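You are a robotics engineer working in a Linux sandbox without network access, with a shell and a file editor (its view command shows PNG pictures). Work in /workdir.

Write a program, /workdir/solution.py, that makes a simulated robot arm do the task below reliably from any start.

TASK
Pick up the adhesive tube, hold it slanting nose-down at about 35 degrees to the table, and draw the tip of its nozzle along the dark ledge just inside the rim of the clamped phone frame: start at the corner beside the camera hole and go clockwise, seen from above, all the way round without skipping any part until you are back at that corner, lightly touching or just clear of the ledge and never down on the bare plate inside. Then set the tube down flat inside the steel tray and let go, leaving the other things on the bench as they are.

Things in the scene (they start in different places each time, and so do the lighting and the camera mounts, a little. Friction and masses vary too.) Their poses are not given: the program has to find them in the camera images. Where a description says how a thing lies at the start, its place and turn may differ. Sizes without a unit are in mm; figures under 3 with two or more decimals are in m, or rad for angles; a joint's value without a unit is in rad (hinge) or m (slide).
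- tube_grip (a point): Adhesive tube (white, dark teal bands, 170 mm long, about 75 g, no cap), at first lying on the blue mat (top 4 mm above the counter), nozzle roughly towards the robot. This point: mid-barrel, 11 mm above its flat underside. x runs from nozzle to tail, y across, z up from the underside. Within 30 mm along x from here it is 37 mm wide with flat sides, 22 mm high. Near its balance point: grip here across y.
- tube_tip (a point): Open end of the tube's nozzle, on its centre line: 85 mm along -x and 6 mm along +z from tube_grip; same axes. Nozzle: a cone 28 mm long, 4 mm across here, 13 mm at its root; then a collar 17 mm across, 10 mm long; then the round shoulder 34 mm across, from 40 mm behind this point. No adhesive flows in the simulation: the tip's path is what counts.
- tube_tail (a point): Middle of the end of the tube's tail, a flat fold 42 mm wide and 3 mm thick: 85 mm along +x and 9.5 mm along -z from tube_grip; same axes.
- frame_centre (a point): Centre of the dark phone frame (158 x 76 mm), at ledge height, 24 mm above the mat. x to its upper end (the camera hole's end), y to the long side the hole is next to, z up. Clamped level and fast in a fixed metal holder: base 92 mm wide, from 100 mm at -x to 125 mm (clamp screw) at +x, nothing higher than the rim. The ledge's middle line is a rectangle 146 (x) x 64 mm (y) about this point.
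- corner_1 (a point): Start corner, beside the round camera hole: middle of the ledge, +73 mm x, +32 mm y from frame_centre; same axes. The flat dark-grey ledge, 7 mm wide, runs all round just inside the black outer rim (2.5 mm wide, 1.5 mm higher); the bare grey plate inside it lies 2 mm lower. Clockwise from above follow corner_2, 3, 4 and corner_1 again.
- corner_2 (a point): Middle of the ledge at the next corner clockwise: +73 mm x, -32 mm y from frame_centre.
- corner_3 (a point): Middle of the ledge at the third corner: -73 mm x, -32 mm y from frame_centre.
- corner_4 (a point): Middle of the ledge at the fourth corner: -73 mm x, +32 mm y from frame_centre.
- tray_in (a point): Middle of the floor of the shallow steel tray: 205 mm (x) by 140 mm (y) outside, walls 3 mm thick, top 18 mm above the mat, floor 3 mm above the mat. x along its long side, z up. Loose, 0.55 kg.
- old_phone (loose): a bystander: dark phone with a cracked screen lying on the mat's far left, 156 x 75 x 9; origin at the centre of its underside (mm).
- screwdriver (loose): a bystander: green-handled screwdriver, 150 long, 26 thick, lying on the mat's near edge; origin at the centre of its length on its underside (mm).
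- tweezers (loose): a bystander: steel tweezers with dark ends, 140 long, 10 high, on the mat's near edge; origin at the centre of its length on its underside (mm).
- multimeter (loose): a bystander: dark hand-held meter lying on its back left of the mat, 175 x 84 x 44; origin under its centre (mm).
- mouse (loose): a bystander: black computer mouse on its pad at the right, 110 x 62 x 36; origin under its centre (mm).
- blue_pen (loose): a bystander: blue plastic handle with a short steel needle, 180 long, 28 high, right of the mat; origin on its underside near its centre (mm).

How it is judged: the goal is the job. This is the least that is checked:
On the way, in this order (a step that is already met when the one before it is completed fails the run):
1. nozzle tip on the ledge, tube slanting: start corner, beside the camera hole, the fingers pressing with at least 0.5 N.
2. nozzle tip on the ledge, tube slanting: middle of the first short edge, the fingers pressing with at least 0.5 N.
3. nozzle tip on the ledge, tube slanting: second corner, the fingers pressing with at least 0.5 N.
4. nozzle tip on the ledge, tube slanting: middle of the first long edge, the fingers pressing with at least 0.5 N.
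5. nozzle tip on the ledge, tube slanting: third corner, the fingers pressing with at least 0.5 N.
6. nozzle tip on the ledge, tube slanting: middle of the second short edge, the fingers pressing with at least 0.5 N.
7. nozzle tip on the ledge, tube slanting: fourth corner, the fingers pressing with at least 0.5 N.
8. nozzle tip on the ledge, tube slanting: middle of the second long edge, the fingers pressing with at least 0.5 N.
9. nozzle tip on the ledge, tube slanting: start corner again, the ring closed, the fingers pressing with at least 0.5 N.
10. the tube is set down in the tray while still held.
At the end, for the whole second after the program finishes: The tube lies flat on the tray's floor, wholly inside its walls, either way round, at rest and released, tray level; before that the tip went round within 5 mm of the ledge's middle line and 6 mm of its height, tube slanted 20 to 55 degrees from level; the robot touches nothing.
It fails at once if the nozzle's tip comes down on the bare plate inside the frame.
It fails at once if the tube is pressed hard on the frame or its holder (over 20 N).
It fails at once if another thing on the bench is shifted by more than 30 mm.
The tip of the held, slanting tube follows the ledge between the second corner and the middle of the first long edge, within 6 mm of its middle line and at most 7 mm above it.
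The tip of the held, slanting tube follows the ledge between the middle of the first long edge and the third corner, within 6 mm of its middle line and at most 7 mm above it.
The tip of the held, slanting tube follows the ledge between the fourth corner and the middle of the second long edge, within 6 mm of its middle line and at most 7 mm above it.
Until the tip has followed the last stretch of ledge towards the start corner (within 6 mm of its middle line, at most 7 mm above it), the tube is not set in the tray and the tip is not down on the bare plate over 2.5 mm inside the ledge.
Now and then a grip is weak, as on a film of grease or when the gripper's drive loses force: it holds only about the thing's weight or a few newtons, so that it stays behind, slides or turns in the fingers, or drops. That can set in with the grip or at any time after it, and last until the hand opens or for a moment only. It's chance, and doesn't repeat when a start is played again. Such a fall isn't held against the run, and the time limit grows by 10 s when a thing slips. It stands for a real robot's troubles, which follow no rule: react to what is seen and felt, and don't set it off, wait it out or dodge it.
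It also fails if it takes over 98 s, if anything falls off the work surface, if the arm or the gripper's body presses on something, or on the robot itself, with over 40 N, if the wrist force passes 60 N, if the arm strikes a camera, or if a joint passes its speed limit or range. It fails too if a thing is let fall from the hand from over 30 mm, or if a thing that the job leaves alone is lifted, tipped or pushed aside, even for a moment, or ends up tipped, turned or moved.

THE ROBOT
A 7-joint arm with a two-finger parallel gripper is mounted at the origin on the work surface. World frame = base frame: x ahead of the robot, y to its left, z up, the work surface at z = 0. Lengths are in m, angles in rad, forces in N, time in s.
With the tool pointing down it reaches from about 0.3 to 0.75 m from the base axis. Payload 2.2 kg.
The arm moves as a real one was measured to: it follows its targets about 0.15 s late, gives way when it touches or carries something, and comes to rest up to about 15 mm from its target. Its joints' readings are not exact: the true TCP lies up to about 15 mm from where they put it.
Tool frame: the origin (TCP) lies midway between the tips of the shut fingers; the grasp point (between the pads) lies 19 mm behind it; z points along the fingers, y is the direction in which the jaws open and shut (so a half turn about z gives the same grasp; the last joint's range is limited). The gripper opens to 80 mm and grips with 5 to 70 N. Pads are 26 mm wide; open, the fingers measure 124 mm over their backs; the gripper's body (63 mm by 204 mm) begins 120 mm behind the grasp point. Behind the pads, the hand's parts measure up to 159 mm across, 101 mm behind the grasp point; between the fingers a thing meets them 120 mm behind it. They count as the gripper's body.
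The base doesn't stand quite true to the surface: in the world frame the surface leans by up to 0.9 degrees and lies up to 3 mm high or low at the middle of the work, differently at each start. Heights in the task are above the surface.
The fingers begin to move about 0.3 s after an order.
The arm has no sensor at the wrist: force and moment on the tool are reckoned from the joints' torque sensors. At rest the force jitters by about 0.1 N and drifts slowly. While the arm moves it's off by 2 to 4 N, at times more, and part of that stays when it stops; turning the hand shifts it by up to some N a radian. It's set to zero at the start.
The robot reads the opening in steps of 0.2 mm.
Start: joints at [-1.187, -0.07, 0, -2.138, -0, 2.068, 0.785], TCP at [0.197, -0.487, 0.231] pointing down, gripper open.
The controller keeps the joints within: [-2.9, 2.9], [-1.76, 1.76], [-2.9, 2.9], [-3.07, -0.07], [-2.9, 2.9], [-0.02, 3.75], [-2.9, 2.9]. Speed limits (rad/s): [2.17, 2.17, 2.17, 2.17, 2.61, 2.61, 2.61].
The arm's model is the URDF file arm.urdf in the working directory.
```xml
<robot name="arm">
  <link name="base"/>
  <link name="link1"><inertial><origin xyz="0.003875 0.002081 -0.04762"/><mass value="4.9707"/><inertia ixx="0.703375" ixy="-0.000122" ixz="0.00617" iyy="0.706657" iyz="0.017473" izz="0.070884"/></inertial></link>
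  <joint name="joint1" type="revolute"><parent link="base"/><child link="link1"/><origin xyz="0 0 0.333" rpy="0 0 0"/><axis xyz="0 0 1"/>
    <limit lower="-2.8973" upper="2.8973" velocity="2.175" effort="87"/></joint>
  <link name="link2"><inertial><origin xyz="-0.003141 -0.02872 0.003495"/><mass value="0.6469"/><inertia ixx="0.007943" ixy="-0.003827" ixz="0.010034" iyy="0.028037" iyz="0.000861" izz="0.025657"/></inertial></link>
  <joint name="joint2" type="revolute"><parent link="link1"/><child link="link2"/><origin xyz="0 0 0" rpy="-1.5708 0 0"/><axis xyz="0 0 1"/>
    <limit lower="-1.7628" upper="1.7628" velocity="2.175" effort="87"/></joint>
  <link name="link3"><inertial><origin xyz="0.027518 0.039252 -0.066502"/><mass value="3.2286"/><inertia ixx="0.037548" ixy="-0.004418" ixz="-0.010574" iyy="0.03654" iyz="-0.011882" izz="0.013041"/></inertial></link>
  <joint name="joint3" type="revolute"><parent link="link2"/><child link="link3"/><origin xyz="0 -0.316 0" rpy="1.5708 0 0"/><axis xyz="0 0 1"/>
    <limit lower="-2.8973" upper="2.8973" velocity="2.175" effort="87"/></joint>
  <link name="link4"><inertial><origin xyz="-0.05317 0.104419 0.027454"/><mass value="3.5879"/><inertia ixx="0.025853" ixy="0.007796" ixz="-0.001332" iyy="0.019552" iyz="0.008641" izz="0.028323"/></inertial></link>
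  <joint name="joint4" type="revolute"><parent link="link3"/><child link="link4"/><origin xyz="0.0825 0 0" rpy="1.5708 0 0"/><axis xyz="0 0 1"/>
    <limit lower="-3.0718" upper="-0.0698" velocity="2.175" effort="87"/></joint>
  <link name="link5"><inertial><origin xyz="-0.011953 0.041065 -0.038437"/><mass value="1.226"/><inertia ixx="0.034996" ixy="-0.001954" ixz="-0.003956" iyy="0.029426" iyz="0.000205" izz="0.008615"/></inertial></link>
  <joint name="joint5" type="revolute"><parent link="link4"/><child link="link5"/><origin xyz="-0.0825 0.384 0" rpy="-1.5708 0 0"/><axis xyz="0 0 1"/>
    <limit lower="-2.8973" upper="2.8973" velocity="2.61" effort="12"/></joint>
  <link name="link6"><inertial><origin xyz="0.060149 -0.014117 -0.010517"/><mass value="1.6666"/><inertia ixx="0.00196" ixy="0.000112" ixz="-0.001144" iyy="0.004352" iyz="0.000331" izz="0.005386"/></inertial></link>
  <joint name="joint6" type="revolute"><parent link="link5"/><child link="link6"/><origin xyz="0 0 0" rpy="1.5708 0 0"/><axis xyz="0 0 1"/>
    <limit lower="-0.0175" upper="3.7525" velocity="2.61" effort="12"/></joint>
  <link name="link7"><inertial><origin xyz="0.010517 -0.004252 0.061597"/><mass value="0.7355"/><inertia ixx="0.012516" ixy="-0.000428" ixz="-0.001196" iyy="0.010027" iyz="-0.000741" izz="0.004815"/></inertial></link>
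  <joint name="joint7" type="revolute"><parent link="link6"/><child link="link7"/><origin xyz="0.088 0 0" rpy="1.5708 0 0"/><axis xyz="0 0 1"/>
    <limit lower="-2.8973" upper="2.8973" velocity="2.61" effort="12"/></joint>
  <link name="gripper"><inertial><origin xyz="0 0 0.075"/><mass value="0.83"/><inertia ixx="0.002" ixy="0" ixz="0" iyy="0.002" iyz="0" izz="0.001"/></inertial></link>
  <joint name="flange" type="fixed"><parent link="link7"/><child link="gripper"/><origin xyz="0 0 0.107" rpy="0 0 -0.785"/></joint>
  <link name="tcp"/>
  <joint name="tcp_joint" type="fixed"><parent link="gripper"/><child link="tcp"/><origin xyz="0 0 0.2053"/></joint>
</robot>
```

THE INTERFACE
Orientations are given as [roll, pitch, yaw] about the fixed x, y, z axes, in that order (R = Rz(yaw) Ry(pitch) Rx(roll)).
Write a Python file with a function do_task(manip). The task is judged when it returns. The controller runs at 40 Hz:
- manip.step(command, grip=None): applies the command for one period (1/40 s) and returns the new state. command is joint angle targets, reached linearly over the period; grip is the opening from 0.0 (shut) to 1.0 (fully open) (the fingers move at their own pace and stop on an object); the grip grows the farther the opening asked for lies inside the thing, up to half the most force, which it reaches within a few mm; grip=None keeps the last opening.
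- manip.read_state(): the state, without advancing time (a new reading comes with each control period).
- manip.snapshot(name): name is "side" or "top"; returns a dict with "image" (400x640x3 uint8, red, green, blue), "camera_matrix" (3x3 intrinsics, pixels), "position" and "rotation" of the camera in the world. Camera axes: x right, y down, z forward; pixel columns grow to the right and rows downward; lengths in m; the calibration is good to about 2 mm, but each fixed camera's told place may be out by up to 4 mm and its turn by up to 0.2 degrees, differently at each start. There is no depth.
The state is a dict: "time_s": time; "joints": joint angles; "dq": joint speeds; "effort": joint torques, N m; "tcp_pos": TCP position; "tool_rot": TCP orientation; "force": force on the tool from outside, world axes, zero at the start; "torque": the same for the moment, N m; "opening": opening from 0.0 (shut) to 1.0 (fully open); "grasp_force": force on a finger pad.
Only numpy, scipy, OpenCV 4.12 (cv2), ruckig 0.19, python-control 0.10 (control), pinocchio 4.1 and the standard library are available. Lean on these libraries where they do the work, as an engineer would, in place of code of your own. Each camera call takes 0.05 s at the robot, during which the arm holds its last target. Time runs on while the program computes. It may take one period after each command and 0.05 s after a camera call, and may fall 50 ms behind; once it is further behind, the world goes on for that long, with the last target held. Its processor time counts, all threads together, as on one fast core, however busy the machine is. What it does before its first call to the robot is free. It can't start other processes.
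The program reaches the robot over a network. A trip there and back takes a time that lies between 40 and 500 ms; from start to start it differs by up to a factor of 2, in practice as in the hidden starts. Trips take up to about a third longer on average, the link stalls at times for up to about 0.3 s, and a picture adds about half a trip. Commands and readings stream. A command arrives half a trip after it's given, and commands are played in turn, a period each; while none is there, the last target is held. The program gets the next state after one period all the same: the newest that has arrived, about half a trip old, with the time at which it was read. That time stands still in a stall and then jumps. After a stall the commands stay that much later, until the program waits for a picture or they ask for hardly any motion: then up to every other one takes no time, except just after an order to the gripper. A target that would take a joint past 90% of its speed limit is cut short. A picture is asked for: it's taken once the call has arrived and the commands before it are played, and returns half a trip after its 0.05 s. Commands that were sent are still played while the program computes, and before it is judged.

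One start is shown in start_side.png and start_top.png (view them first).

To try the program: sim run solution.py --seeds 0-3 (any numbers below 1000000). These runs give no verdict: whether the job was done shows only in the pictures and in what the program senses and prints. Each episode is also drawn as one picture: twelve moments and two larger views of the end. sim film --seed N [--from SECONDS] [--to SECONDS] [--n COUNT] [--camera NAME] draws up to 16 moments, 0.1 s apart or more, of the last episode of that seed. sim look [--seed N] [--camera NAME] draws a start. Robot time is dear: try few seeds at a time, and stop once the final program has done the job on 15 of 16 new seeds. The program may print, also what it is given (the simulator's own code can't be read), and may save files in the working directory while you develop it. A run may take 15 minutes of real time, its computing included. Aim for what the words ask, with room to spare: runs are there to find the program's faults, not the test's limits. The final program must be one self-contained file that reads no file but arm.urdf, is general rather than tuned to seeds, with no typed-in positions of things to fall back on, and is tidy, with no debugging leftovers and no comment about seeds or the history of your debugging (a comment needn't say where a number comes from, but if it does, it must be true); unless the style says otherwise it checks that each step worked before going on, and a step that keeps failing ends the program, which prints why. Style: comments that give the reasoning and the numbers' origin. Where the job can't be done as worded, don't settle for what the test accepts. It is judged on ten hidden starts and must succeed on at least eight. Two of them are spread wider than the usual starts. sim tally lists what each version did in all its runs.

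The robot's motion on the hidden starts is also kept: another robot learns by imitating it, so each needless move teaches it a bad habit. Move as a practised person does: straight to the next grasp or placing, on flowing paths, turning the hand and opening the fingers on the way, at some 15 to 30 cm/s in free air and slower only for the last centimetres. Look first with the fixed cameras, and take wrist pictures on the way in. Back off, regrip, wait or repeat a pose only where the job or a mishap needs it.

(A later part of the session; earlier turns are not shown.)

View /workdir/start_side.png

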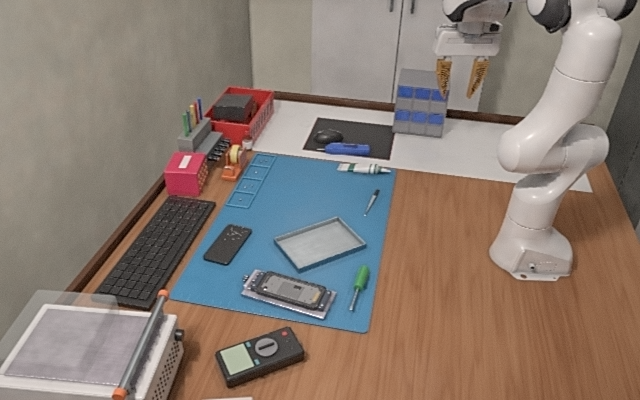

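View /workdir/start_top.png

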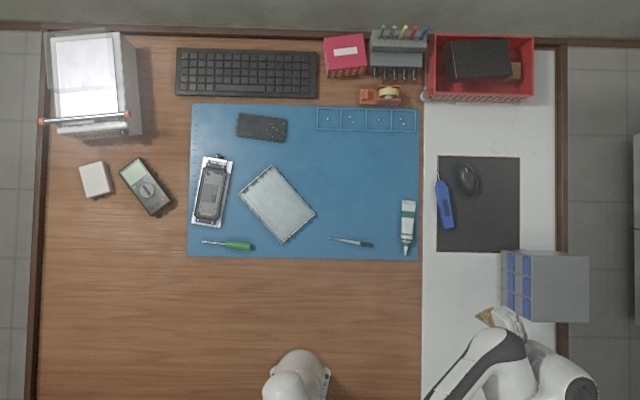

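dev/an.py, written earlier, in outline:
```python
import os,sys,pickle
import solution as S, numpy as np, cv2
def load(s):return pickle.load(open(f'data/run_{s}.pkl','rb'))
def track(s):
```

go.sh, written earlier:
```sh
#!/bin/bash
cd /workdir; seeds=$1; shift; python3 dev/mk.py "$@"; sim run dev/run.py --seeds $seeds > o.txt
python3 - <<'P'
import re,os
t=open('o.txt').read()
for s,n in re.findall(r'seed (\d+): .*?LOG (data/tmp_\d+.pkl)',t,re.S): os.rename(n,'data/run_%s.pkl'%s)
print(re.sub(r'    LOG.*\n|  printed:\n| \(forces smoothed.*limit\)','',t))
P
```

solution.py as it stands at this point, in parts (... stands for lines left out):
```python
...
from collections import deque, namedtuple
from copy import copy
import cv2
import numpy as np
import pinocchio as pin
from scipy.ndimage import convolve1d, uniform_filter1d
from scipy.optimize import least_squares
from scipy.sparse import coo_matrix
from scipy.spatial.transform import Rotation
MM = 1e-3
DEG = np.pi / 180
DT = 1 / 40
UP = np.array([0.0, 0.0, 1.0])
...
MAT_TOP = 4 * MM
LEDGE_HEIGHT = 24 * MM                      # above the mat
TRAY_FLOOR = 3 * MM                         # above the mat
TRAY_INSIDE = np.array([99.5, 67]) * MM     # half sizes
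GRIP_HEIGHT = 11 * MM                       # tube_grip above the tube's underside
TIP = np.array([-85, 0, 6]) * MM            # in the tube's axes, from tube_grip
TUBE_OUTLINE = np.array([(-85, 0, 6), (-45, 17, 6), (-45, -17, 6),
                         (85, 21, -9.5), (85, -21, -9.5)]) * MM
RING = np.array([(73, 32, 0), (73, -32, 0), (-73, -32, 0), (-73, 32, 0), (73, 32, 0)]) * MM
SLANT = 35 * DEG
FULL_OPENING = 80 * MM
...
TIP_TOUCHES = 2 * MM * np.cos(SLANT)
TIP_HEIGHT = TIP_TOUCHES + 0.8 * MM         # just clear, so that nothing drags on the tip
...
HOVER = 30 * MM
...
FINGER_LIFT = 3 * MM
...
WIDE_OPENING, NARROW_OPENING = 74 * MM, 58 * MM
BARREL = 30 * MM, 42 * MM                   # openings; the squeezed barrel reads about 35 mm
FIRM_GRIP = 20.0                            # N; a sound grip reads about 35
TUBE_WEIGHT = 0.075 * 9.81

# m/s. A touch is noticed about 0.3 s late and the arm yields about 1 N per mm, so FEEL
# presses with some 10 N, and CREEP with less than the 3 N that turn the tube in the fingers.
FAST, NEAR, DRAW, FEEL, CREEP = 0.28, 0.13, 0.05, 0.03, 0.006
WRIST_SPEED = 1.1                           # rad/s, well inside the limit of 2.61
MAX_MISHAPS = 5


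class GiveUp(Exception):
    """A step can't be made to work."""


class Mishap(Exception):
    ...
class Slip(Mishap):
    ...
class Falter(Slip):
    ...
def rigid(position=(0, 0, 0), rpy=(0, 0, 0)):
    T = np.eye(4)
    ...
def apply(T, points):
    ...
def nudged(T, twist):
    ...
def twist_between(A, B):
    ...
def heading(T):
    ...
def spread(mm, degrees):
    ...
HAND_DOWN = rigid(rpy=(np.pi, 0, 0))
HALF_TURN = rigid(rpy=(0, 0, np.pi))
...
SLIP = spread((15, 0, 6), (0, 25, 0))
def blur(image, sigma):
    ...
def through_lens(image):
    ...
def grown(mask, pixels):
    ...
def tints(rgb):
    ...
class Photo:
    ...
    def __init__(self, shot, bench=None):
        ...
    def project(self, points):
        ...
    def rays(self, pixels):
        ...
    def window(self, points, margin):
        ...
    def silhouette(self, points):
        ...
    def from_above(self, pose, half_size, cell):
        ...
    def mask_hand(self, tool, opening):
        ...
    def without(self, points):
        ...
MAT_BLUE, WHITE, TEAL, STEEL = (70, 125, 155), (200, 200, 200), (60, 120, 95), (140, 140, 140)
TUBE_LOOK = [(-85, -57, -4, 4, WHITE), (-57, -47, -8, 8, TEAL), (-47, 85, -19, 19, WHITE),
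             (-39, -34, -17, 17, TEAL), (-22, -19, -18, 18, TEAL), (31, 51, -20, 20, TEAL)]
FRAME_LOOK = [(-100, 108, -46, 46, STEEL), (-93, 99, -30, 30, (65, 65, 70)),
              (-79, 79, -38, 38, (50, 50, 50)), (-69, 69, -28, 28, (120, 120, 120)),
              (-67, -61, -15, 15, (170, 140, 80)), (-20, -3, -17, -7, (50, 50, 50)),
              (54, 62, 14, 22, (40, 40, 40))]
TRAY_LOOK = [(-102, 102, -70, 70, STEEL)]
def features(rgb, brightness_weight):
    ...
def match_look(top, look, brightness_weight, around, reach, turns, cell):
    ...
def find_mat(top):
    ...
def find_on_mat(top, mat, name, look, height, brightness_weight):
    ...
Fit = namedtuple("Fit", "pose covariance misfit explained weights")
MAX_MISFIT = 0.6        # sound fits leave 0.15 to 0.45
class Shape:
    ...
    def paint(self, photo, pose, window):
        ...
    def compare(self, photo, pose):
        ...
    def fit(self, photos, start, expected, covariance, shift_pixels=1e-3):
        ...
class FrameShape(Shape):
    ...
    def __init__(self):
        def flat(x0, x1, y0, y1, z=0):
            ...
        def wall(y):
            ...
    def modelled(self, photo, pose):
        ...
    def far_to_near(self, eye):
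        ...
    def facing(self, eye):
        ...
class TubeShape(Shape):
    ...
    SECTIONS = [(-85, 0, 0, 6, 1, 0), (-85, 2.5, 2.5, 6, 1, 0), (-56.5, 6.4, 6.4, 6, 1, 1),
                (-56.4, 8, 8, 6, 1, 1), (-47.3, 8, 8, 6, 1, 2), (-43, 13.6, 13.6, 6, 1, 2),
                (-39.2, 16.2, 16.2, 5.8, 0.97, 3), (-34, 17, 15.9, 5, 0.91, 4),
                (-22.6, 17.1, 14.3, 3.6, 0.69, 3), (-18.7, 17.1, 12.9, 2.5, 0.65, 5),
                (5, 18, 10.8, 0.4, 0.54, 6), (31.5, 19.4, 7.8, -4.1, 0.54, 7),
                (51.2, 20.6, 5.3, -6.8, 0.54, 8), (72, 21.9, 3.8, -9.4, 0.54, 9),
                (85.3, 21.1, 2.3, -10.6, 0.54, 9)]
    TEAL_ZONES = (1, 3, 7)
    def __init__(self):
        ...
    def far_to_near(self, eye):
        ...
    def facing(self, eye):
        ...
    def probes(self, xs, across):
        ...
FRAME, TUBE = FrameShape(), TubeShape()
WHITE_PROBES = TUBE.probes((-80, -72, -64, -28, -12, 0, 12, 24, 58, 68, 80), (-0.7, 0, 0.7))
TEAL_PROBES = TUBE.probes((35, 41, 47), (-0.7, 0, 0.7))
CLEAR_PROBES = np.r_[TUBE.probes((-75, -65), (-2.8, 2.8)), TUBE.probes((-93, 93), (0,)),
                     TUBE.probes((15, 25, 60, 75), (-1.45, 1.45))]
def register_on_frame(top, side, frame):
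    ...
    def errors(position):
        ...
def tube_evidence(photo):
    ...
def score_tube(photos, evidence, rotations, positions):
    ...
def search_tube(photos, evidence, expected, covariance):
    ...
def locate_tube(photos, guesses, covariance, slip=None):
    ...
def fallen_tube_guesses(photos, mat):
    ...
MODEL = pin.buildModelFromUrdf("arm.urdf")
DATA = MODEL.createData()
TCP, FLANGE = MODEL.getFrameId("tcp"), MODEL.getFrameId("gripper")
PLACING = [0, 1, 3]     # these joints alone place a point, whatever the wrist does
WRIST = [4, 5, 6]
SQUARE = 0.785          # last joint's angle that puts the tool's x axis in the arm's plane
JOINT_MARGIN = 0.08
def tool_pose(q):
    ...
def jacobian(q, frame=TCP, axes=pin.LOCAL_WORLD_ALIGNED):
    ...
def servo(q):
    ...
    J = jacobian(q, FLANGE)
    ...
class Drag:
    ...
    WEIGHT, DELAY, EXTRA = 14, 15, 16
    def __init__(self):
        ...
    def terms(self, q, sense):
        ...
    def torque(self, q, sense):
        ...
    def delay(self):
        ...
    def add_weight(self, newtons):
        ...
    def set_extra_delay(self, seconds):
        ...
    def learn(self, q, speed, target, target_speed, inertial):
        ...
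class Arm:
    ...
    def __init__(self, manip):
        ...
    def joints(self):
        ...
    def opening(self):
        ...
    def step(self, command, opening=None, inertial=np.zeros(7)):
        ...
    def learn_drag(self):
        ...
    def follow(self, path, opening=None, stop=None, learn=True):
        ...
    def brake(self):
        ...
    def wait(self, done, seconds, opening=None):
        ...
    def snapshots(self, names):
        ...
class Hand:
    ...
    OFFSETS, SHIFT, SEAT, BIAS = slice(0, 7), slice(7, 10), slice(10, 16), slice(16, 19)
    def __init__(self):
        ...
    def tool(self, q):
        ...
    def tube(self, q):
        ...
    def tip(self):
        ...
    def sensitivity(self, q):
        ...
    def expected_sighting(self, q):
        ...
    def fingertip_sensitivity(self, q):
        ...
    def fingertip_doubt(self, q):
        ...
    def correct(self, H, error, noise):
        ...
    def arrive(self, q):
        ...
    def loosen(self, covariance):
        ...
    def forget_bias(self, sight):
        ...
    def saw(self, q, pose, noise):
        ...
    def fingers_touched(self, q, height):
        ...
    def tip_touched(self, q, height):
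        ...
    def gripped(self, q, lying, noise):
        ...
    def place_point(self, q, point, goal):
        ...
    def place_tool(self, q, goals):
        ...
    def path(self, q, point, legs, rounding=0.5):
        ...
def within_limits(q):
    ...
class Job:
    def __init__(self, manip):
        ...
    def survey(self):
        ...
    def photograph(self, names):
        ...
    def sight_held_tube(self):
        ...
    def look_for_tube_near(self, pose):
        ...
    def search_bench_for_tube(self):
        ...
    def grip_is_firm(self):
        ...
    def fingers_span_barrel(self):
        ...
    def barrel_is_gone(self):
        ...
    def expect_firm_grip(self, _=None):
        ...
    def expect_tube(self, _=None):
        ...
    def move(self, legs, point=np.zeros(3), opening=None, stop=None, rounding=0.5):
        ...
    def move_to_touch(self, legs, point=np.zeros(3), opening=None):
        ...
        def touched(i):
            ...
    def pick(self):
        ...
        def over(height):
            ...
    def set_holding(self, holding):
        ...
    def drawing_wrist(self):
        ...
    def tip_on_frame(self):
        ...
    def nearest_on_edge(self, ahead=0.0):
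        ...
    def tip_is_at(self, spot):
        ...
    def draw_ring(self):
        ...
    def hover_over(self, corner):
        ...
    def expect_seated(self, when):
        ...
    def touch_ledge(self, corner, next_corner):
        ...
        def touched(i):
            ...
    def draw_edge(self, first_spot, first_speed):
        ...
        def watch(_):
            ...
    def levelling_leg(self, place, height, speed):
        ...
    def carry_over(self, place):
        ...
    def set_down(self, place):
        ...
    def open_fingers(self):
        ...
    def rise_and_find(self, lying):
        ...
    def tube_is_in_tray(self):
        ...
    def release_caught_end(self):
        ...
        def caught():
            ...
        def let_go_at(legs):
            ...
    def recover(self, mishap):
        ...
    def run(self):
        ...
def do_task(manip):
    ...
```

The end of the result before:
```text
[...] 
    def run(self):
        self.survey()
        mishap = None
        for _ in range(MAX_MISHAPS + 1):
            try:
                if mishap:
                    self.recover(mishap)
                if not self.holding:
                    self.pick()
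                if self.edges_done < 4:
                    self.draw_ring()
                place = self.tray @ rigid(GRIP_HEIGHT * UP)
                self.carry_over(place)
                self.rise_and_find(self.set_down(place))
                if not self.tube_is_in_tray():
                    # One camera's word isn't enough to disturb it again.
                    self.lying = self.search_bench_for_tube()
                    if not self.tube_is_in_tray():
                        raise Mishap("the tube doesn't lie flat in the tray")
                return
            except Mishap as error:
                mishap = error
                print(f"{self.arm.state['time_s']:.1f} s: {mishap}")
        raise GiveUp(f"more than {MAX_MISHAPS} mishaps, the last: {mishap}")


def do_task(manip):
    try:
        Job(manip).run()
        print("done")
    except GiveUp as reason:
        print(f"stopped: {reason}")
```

```bash
cd /workdir && sed -i 's/^MAX_MISHAPS = 5$/MAX_MISHAPS = 7                             # each costs 2 to 15 s, and 65 s are to spare/' solution.py && grep -n "^MAX_MISHAPS" solution.py && sim run solution.py --seeds 1000-1005 | sed 's/ (forces smoothed.*limit)//'
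```

```text
63:MAX_MISHAPS = 7                             # each costs 2 to 15 s, and 65 s are to spare
seed 1000: ran (31.3 s, 1.27 s of it while the program computed)
  peaks: {'wrist_N': 11.42, 'joint_speed': 0.34}
  printed:
    the tip met the ledge -1.5 mm from where the cameras put it
    edge 1: tip 1.1 mm from the corner, 4.1 mm above the ledge
    edge 2: tip 0.5 mm from the corner, 2.9 mm above the ledge
    edge 3: tip 0.4 mm from the corner, 2.2 mm above the ledge
    edge 4: tip 1.3 mm from the corner, 1.4 mm above the ledge
    the tube lies 12 mm from the tray's nearest wall
    done
seed 1001: ran (31.3 s, 1.52 s of it while the program computed)
  peaks: {'wrist_N': 13.39, 'joint_speed': 0.43}
  printed:
    the tip met the ledge +2.0 mm from where the cameras put it
    edge 1: tip 1.0 mm from the corner, 2.5 mm above the ledge
    edge 2: tip 2.0 mm from the corner, 3.2 mm above the ledge
    edge 3: tip 1.3 mm from the corner, 1.7 mm above the ledge
    edge 4: tip 0.9 mm from the corner, 2.2 mm above the ledge
    the tube lies 12 mm from the tray's nearest wall
    done
seed 1002: ran (30.77 s, 1.2 s of it while the program computed)
  peaks: {'wrist_N': 10.54, 'joint_speed': 0.42}
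  printed:
    the tip met the ledge +1.9 mm from where the cameras put it
    edge 1: tip 2.0 mm from the corner, 2.6 mm above the ledge
    edge 2: tip 0.7 mm from the corner, 3.6 mm above the ledge
    edge 3: tip 0.2 mm from the corner, 2.5 mm above the ledge
    edge 4: tip 1.6 mm from the corner, 0.9 mm above the ledge
    the tube lies 13 mm from the tray's nearest wall
    done
seed 1003: ran (32.32 s, 1.16 s of it while the program computed)
  peaks: {'wrist_N': 13.12, 'joint_speed': 0.43}
  printed:
    the tip met the ledge +2.9 mm from where the cameras put it
    edge 1: tip 1.8 mm from the corner, 2.0 mm above the ledge
    edge 2: tip 0.5 mm from the corner, 2.9 mm above the ledge
    edge 3: tip 0.2 mm from the corner, 2.0 mm above the ledge
    edge 4: tip 0.8 mm from the corner, 1.8 mm above the ledge
    the tube lies 12 mm from the tray's nearest wall
    done
seed 1004: ran (34.85 s, 1.13 s of it while the program computed)
  peaks: {'wrist_N': 12.59, 'joint_speed': 0.43}
  printed:
    9.1 s: the grip gave way
    the tip met the ledge -1.5 mm from where the cameras put it
    edge 1: tip 0.6 mm from the corner, 3.5 mm above the ledge
    edge 2: tip 1.2 mm from the corner, 3.1 mm above the ledge
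    edge 3: tip 0.3 mm from the corner, 2.5 mm above the ledge
    edge 4: tip 0.3 mm from the corner, 2.0 mm above the ledge
    the tube lies 14 mm from the tray's nearest wall
    done
seed 1005: ran (30.35 s, 0.97 s of it while the program computed)
  peaks: {'wrist_N': 15.58, 'joint_speed': 0.43}
  printed:
    the tip met the ledge +0.6 mm from where the cameras put it
    edge 1: tip 1.0 mm from the corner, 2.9 mm above the ledge
    edge 2: tip 0.4 mm from the corner, 3.7 mm above the ledge
    edge 3: tip 1.6 mm from the corner, 3.5 mm above the ledge
    edge 4: tip 0.6 mm from the corner, 2.4 mm above the ledge
    the tube lies 12 mm from the tray's nearest wall
    done
seed 1000 drawn, picture: /workdir/pics/film_126_1000.png
seed 1001 drawn, picture: /workdir/pics/film_126_1001.png
seed 1002 drawn, picture: /workdir/pics/film_126_1002.png
seed 1003 drawn, picture: /workdir/pics/film_126_1003.png
seed 1004 drawn, picture: /workdir/pics/film_126_1004.png
seed 1005 drawn, picture: /workdir/pics/film_126_1005.png
6 run
```

View /workdir/pics/film_126_1003.png

```bash
cd /workdir && sim film --seed 1002 --from 9.5 --to 25.5 --n 16 --camera side; sim tally | tail -1
```

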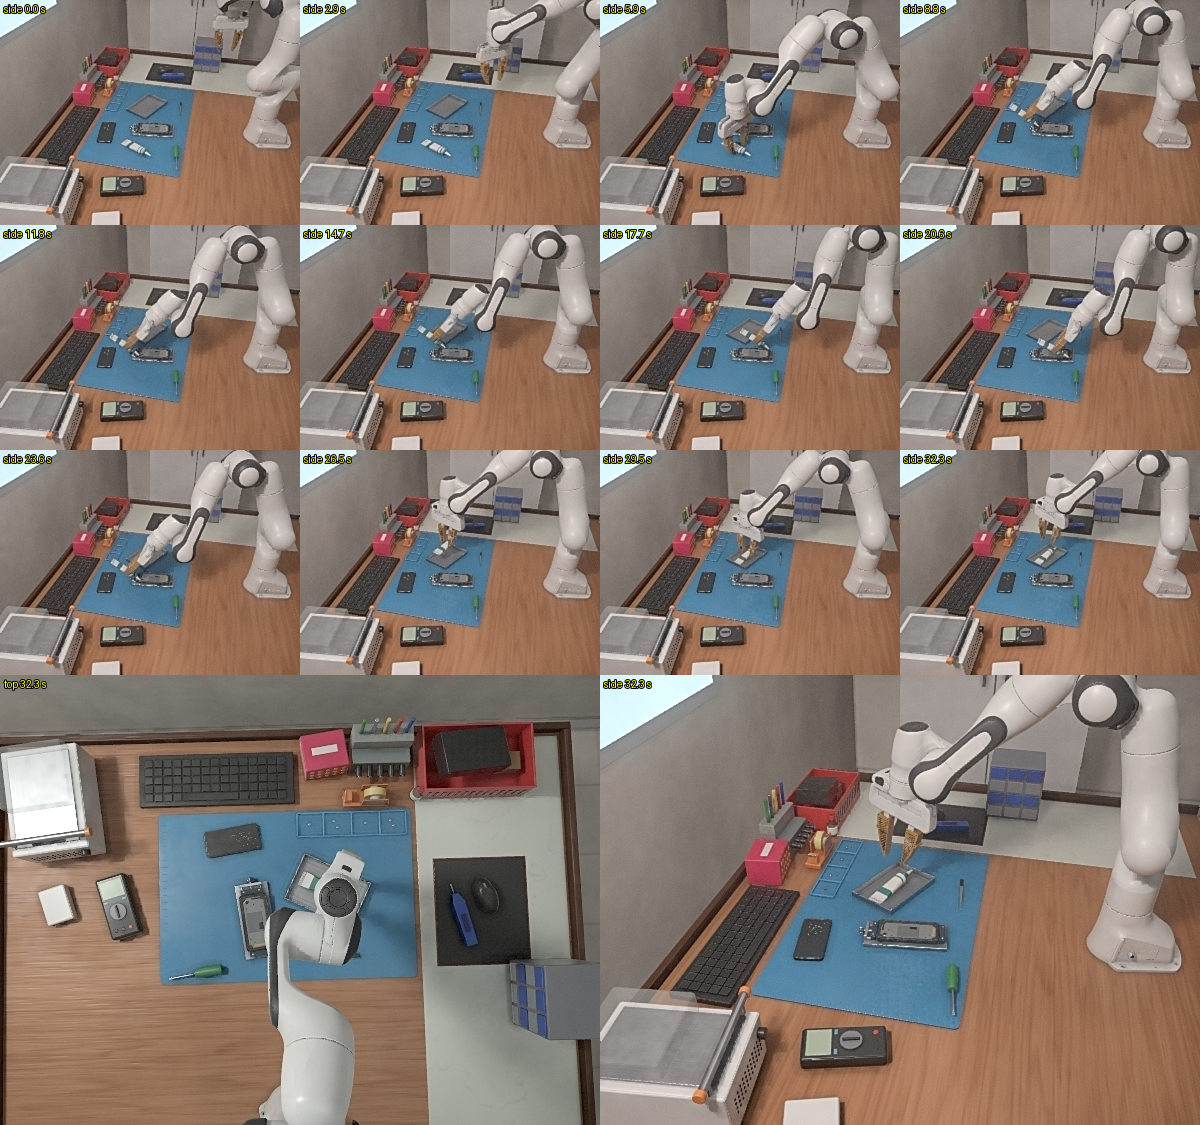

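```text
picture: /workdir/pics/part_5_1002.png
version 14, solution.py as it stands: 6 runs, on seeds 1000-1005; peak wrist force 16 N, highest fall 0 mm, largest shift of a thing to be left alone 0 mm
```

```bash
cd /workdir && sim run solution.py --seeds 1006-1010 | sed 's/ (forces smoothed.*limit)//' | grep -v "printed:"
```

```text
seed 1006: ran (29.97 s, 1.07 s of it while the program computed)
  peaks: {'wrist_N': 10.3, 'joint_speed': 0.43}
    the tip met the ledge +1.9 mm from where the cameras put it
    edge 1: tip 0.3 mm from the corner, 1.9 mm above the ledge
    edge 2: tip 0.6 mm from the corner, 2.4 mm above the ledge
    edge 3: tip 0.7 mm from the corner, 2.1 mm above the ledge
    edge 4: tip 0.4 mm from the corner, 2.9 mm above the ledge
    the tube lies 13 mm from the tray's nearest wall
    done
seed 1007: ran (43.47 s, 1.22 s of it while the program computed)
  peaks: {'wrist_N': 11.36, 'joint_speed': 0.43}
    10.7 s: the tip didn't feel the ledge
    the tube has moved in the fingers
    the tip met the ledge +0.4 mm from where the cameras put it
    edge 1: tip 0.4 mm from the corner, 4.5 mm above the ledge
    edge 2: tip 3.0 mm from the corner, 2.0 mm above the ledge
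    edge 3: tip 1.4 mm from the corner, 2.5 mm above the ledge
    edge 4: tip 0.9 mm from the corner, 2.1 mm above the ledge
    the tube lies 13 mm from the tray's nearest wall
    done
seed 1008: ran (31.0 s, 1.18 s of it while the program computed)
  peaks: {'wrist_N': 13.48, 'joint_speed': 0.43}
    the tip met the ledge +2.8 mm from where the cameras put it
    edge 1: tip 0.9 mm from the corner, 2.3 mm above the ledge
    edge 2: tip 0.9 mm from the corner, 3.5 mm above the ledge
    edge 3: tip 0.7 mm from the corner, 2.6 mm above the ledge
    edge 4: tip 0.5 mm from the corner, 2.9 mm above the ledge
    the tube lies 10 mm from the tray's nearest wall
    done
seed 1009: ran (35.21 s, 1.34 s of it while the program computed)
  peaks: {'wrist_N': 8.69, 'joint_speed': 0.44}
    5.3 s: the grip gave way
    the tip met the ledge -0.9 mm from where the cameras put it
    edge 1: tip 0.9 mm from the corner, 3.5 mm above the ledge
    edge 2: tip 1.1 mm from the corner, 3.3 mm above the ledge
    edge 3: tip 0.5 mm from the corner, 2.8 mm above the ledge
    edge 4: tip 0.5 mm from the corner, 1.8 mm above the ledge
    the tube lies 14 mm from the tray's nearest wall
    done
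seed 1010: ran (35.07 s, 1.11 s of it while the program computed)
  peaks: {'wrist_N': 10.31, 'joint_speed': 0.43}
    5.1 s: the grip gave way
    the tip met the ledge -3.1 mm from where the cameras put it
    edge 1: tip 0.4 mm from the corner, 3.4 mm above the ledge
    edge 2: tip 0.6 mm from the corner, 2.6 mm above the ledge
    edge 3: tip 1.2 mm from the corner, 3.1 mm above the ledge
    edge 4: tip 0.5 mm from the corner, 2.3 mm above the ledge
    the tube lies 13 mm from the tray's nearest wall
    done
seed 1006 drawn, picture: /workdir/pics/film_131_1006.png
seed 1007 drawn, picture: /workdir/pics/film_131_1007.png
seed 1008 drawn, picture: /workdir/pics/film_131_1008.png
seed 1009 drawn, picture: /workdir/pics/film_131_1009.png
seed 1010 drawn, picture: /workdir/pics/film_131_1010.png
5 run
```

```bash
cd /workdir && export OMP_NUM_THREADS=1 OPENBLAS_NUM_THREADS=1; sim film --seed 1007 --from 8.4 --to 12.9 --n 16 --camera side; dev/go.sh 1007; python3 - <<'E'
import sys;sys.path.insert(0,'dev')
from an import *
saws(1007);R=track(1007);m=(R[:,0]>7.5)&(R[:,0]<11.5)&(R[:,3]<9)
print(R[m][::2,:8])
E
```

View /workdir/pics/part_6_1007.png

```text
picture: /workdir/pics/part_6_1007.png
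seed 1007: ran (30.69 s, 0.92 s of it while the program computed)
  peaks: {'wrist_N': 13.06, 'joint_speed': 0.43}
    the tip met the ledge +2.9 mm from where the cameras put it
    edge 1: tip 0.3 mm from the corner, 3.1 mm above the ledge
    edge 2: tip 0.5 mm from the corner, 3.1 mm above the ledge
    edge 3: tip 0.1 mm from the corner, 2.0 mm above the ledge
    edge 4: tip 0.4 mm from the corner, 2.2 mm above the ledge
    the tube lies 11 mm from the tray's nearest wall
    done
seed 1007 drawn, picture: /workdir/pics/film_132_1007.png
1 run

innov [ 0.   -0.54  0.  ] [ 0.24 -0.   -0.06] sd [  2. 100.   2.] [50.    1.01 50.  ] tip meas [ -35.99 -176.6    -7.06] post [ -36.15 -176.15   -7.06]
innov [0.35 0.41 2.06] [ 0.55  1.06 -0.53] sd [0.41 0.58 0.55] [1.38 0.37 0.4 ] tip meas [72.06 33.19 32.07] post [72.32 33.01 31.74]
innov [ 0.62  0.02 -0.07] [ 0.04  0.59 -0.1 ] sd [0.41 0.56 0.55] [1.38 0.38 0.4 ] tip meas [ 71.75 -29.99   5.84] post [ 72.87 -32.29   3.06]
innov [ 0.58 -0.76  0.06] [ 0.18  0.06 -0.08] sd [0.41 0.54 0.53] [1.3  0.34 0.36] tip meas [-74.04 -30.43   5.69] post [-72.99 -32.5    3.12]
innov [-0.43 -0.39 -0.01] [ 0.9  -0.06 -0.18] sd [0.41 0.57 0.54] [1.28 0.36 0.4 ] tip meas [-74.15  33.95   4.43] post [-72.99  31.89   2.  ]
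innov [-0.21  0.53  0.15] [-0.08 -0.08  0.02] sd [0.41 0.55 0.54] [1.26 0.36 0.39] tip meas [71.82 34.53  4.71] post [72.92 32.42  2.25]
innov [-0.86 -0.1   1.34] [ 0.22 -1.03  0.69] sd [0.48 4.43 3.7 ] [1.49 0.79 0.94] tip meas [-123.31  209.76   43.32] post [-122.16  207.99   41.16]
scores [1.09 1.05 0.97 1.   1.03 1.   1.15 1.46] misfit [0.26 0.16 0.22 0.19 0.21 0.2  0.22 0.18 0.21]
off [ 2.21  4.2   0.53 -0.74 28.17 -4.28 30.85] sh [-1.25 -3.35  1.15] seat [-1.59  0.15 -6.84] drag [-0.16 -0.12  0.    0.04  0.11 -0.04 -0.03  0.96  1.71  0.75  0.72  0.9   0.81  0.4   2.52  0.28  0.  ]
[[ 9.03 73.3  30.49  7.26  1.56 -1.16  1.07 34.96]
 [ 9.06 73.33 30.44  6.57  1.61 -0.59  1.62 34.96]
 [ 9.12 73.4  30.4   5.79  2.12 -1.26  0.73 34.96]
 [ 9.18 73.44 30.4   5.47  1.77 -1.23  0.78 34.96]
 [ 9.22 73.46 30.41  5.24  2.13 -1.65  1.11 34.96]
 [ 9.27 73.47 30.42  5.    1.61 -1.7   0.89 34.96]
 [ 9.3  73.49 30.42  4.88  1.31 -1.44  1.16 34.96]
 [ 9.37 73.52 30.43  4.67  1.12 -2.75  1.73 34.96]
 [ 9.42 73.56 30.44  4.57  1.45 -2.78  1.69 34.96]
 [ 9.47 74.87 28.19  1.45  1.01 -2.85  1.92 34.96]
 [ 9.52 74.9  28.19  1.38  1.19 -2.92  1.73 34.96]
 [ 9.57 74.91 28.19  1.28  1.3  -2.58  2.19 34.96]
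 [ 9.62 74.94 28.2   1.18  1.49 -2.46  2.48 34.96]
 [ 9.68 74.95 28.22  1.04  0.93 -2.57  2.2  34.96]
 [ 9.72 74.95 28.21  0.98  0.51 -1.84  1.67 34.96]
 [ 9.78 74.96 28.21  0.98  0.21 -1.83  1.81 34.96]
 [ 9.82 74.92 28.21  1.01  0.64 -2.19  1.5  34.96]
 [ 9.87 74.78 28.22  1.16  0.67 -2.8   1.08 34.96]
 [ 9.9  74.64 28.23  1.33  0.6  -2.49  1.34 34.96]
 [ 9.96 74.35 28.31  1.54  1.37 -2.92  0.6  34.96]
 [10.02 74.01 28.49  1.55  0.84 -3.47  0.08 34.96]
 [10.07 73.74 28.68  1.46  1.48 -3.15  0.23 34.96]
 [10.09 73.62 28.81  1.4   1.66 -3.7   0.42 34.96]
 [10.09 73.62 28.81  1.4   1.66 -3.7   0.42 34.96]
 [10.09 73.62 28.81  1.4   1.66 -3.7   0.42 34.96]
 [10.26 73.24 29.74  1.29  1.79 -4.19  0.05 34.96]
 [10.32 73.19 30.1   1.35  2.09 -3.32 -0.12 34.96]
 [10.37 73.17 30.26  1.39  1.59 -3.24  0.05 34.96]
 [10.43 73.16 30.38  1.43  1.28 -3.78  0.12 34.96]
 [10.47 73.16 30.41  1.44  1.59 -3.72  0.31 34.96]
 [10.53 73.16 30.48  1.48  1.5  -3.25  0.49 34.96]
 [10.57 73.13 30.63  1.5   1.23 -2.78 -0.28 34.96]
 [10.62 73.09 30.75  1.53  1.24 -2.2  -0.39 34.96]
 [10.67 73.03 30.77  1.58  1.07 -2.25 -0.4  34.96]
 [10.72 72.89 30.64  1.62  1.48 -1.58 -0.91 34.96]
 [10.77 72.77 30.22  1.65  1.92 -1.84 -0.81 34.96]
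 [10.82 72.65 28.8   1.68  2.98 -1.67 -1.72 34.96]
 [10.87 72.61 27.21  1.68  2.38 -1.61 -1.25 34.96]
 [10.92 72.6  24.85  1.68  2.73 -0.24 -0.1  34.96]
 [10.96 72.61 22.69  1.68  2.05 -1.05  1.67 34.96]
 [11.03 72.66 19.11  1.69  3.19 -0.97  0.64 34.96]
 [11.07 72.68 16.9   1.7   2.71 -0.13  0.64 34.96]
 [11.12 72.7  14.3   1.71  2.15 -0.79  0.71 34.96]
 [11.17 72.71 11.75  1.71  2.59 -1.69  0.43 34.96]
 [11.22 72.71  8.84  1.71  0.99 -2.5   0.46 34.96]
 [11.27 72.72  6.75  1.73  3.11 -2.17  0.29 34.96]
 [11.31 72.75  4.64  1.78  4.03 -1.21 -0.35 34.96]
 [11.37 72.79  1.65  1.87  4.02  0.01 -2.28 34.96]
 [11.41 72.82 -0.5   1.96  2.72 -0.2  -1.03 34.96]
 [11.47 72.84 -3.52  2.09  1.18  0.38  1.34 34.96]]
```

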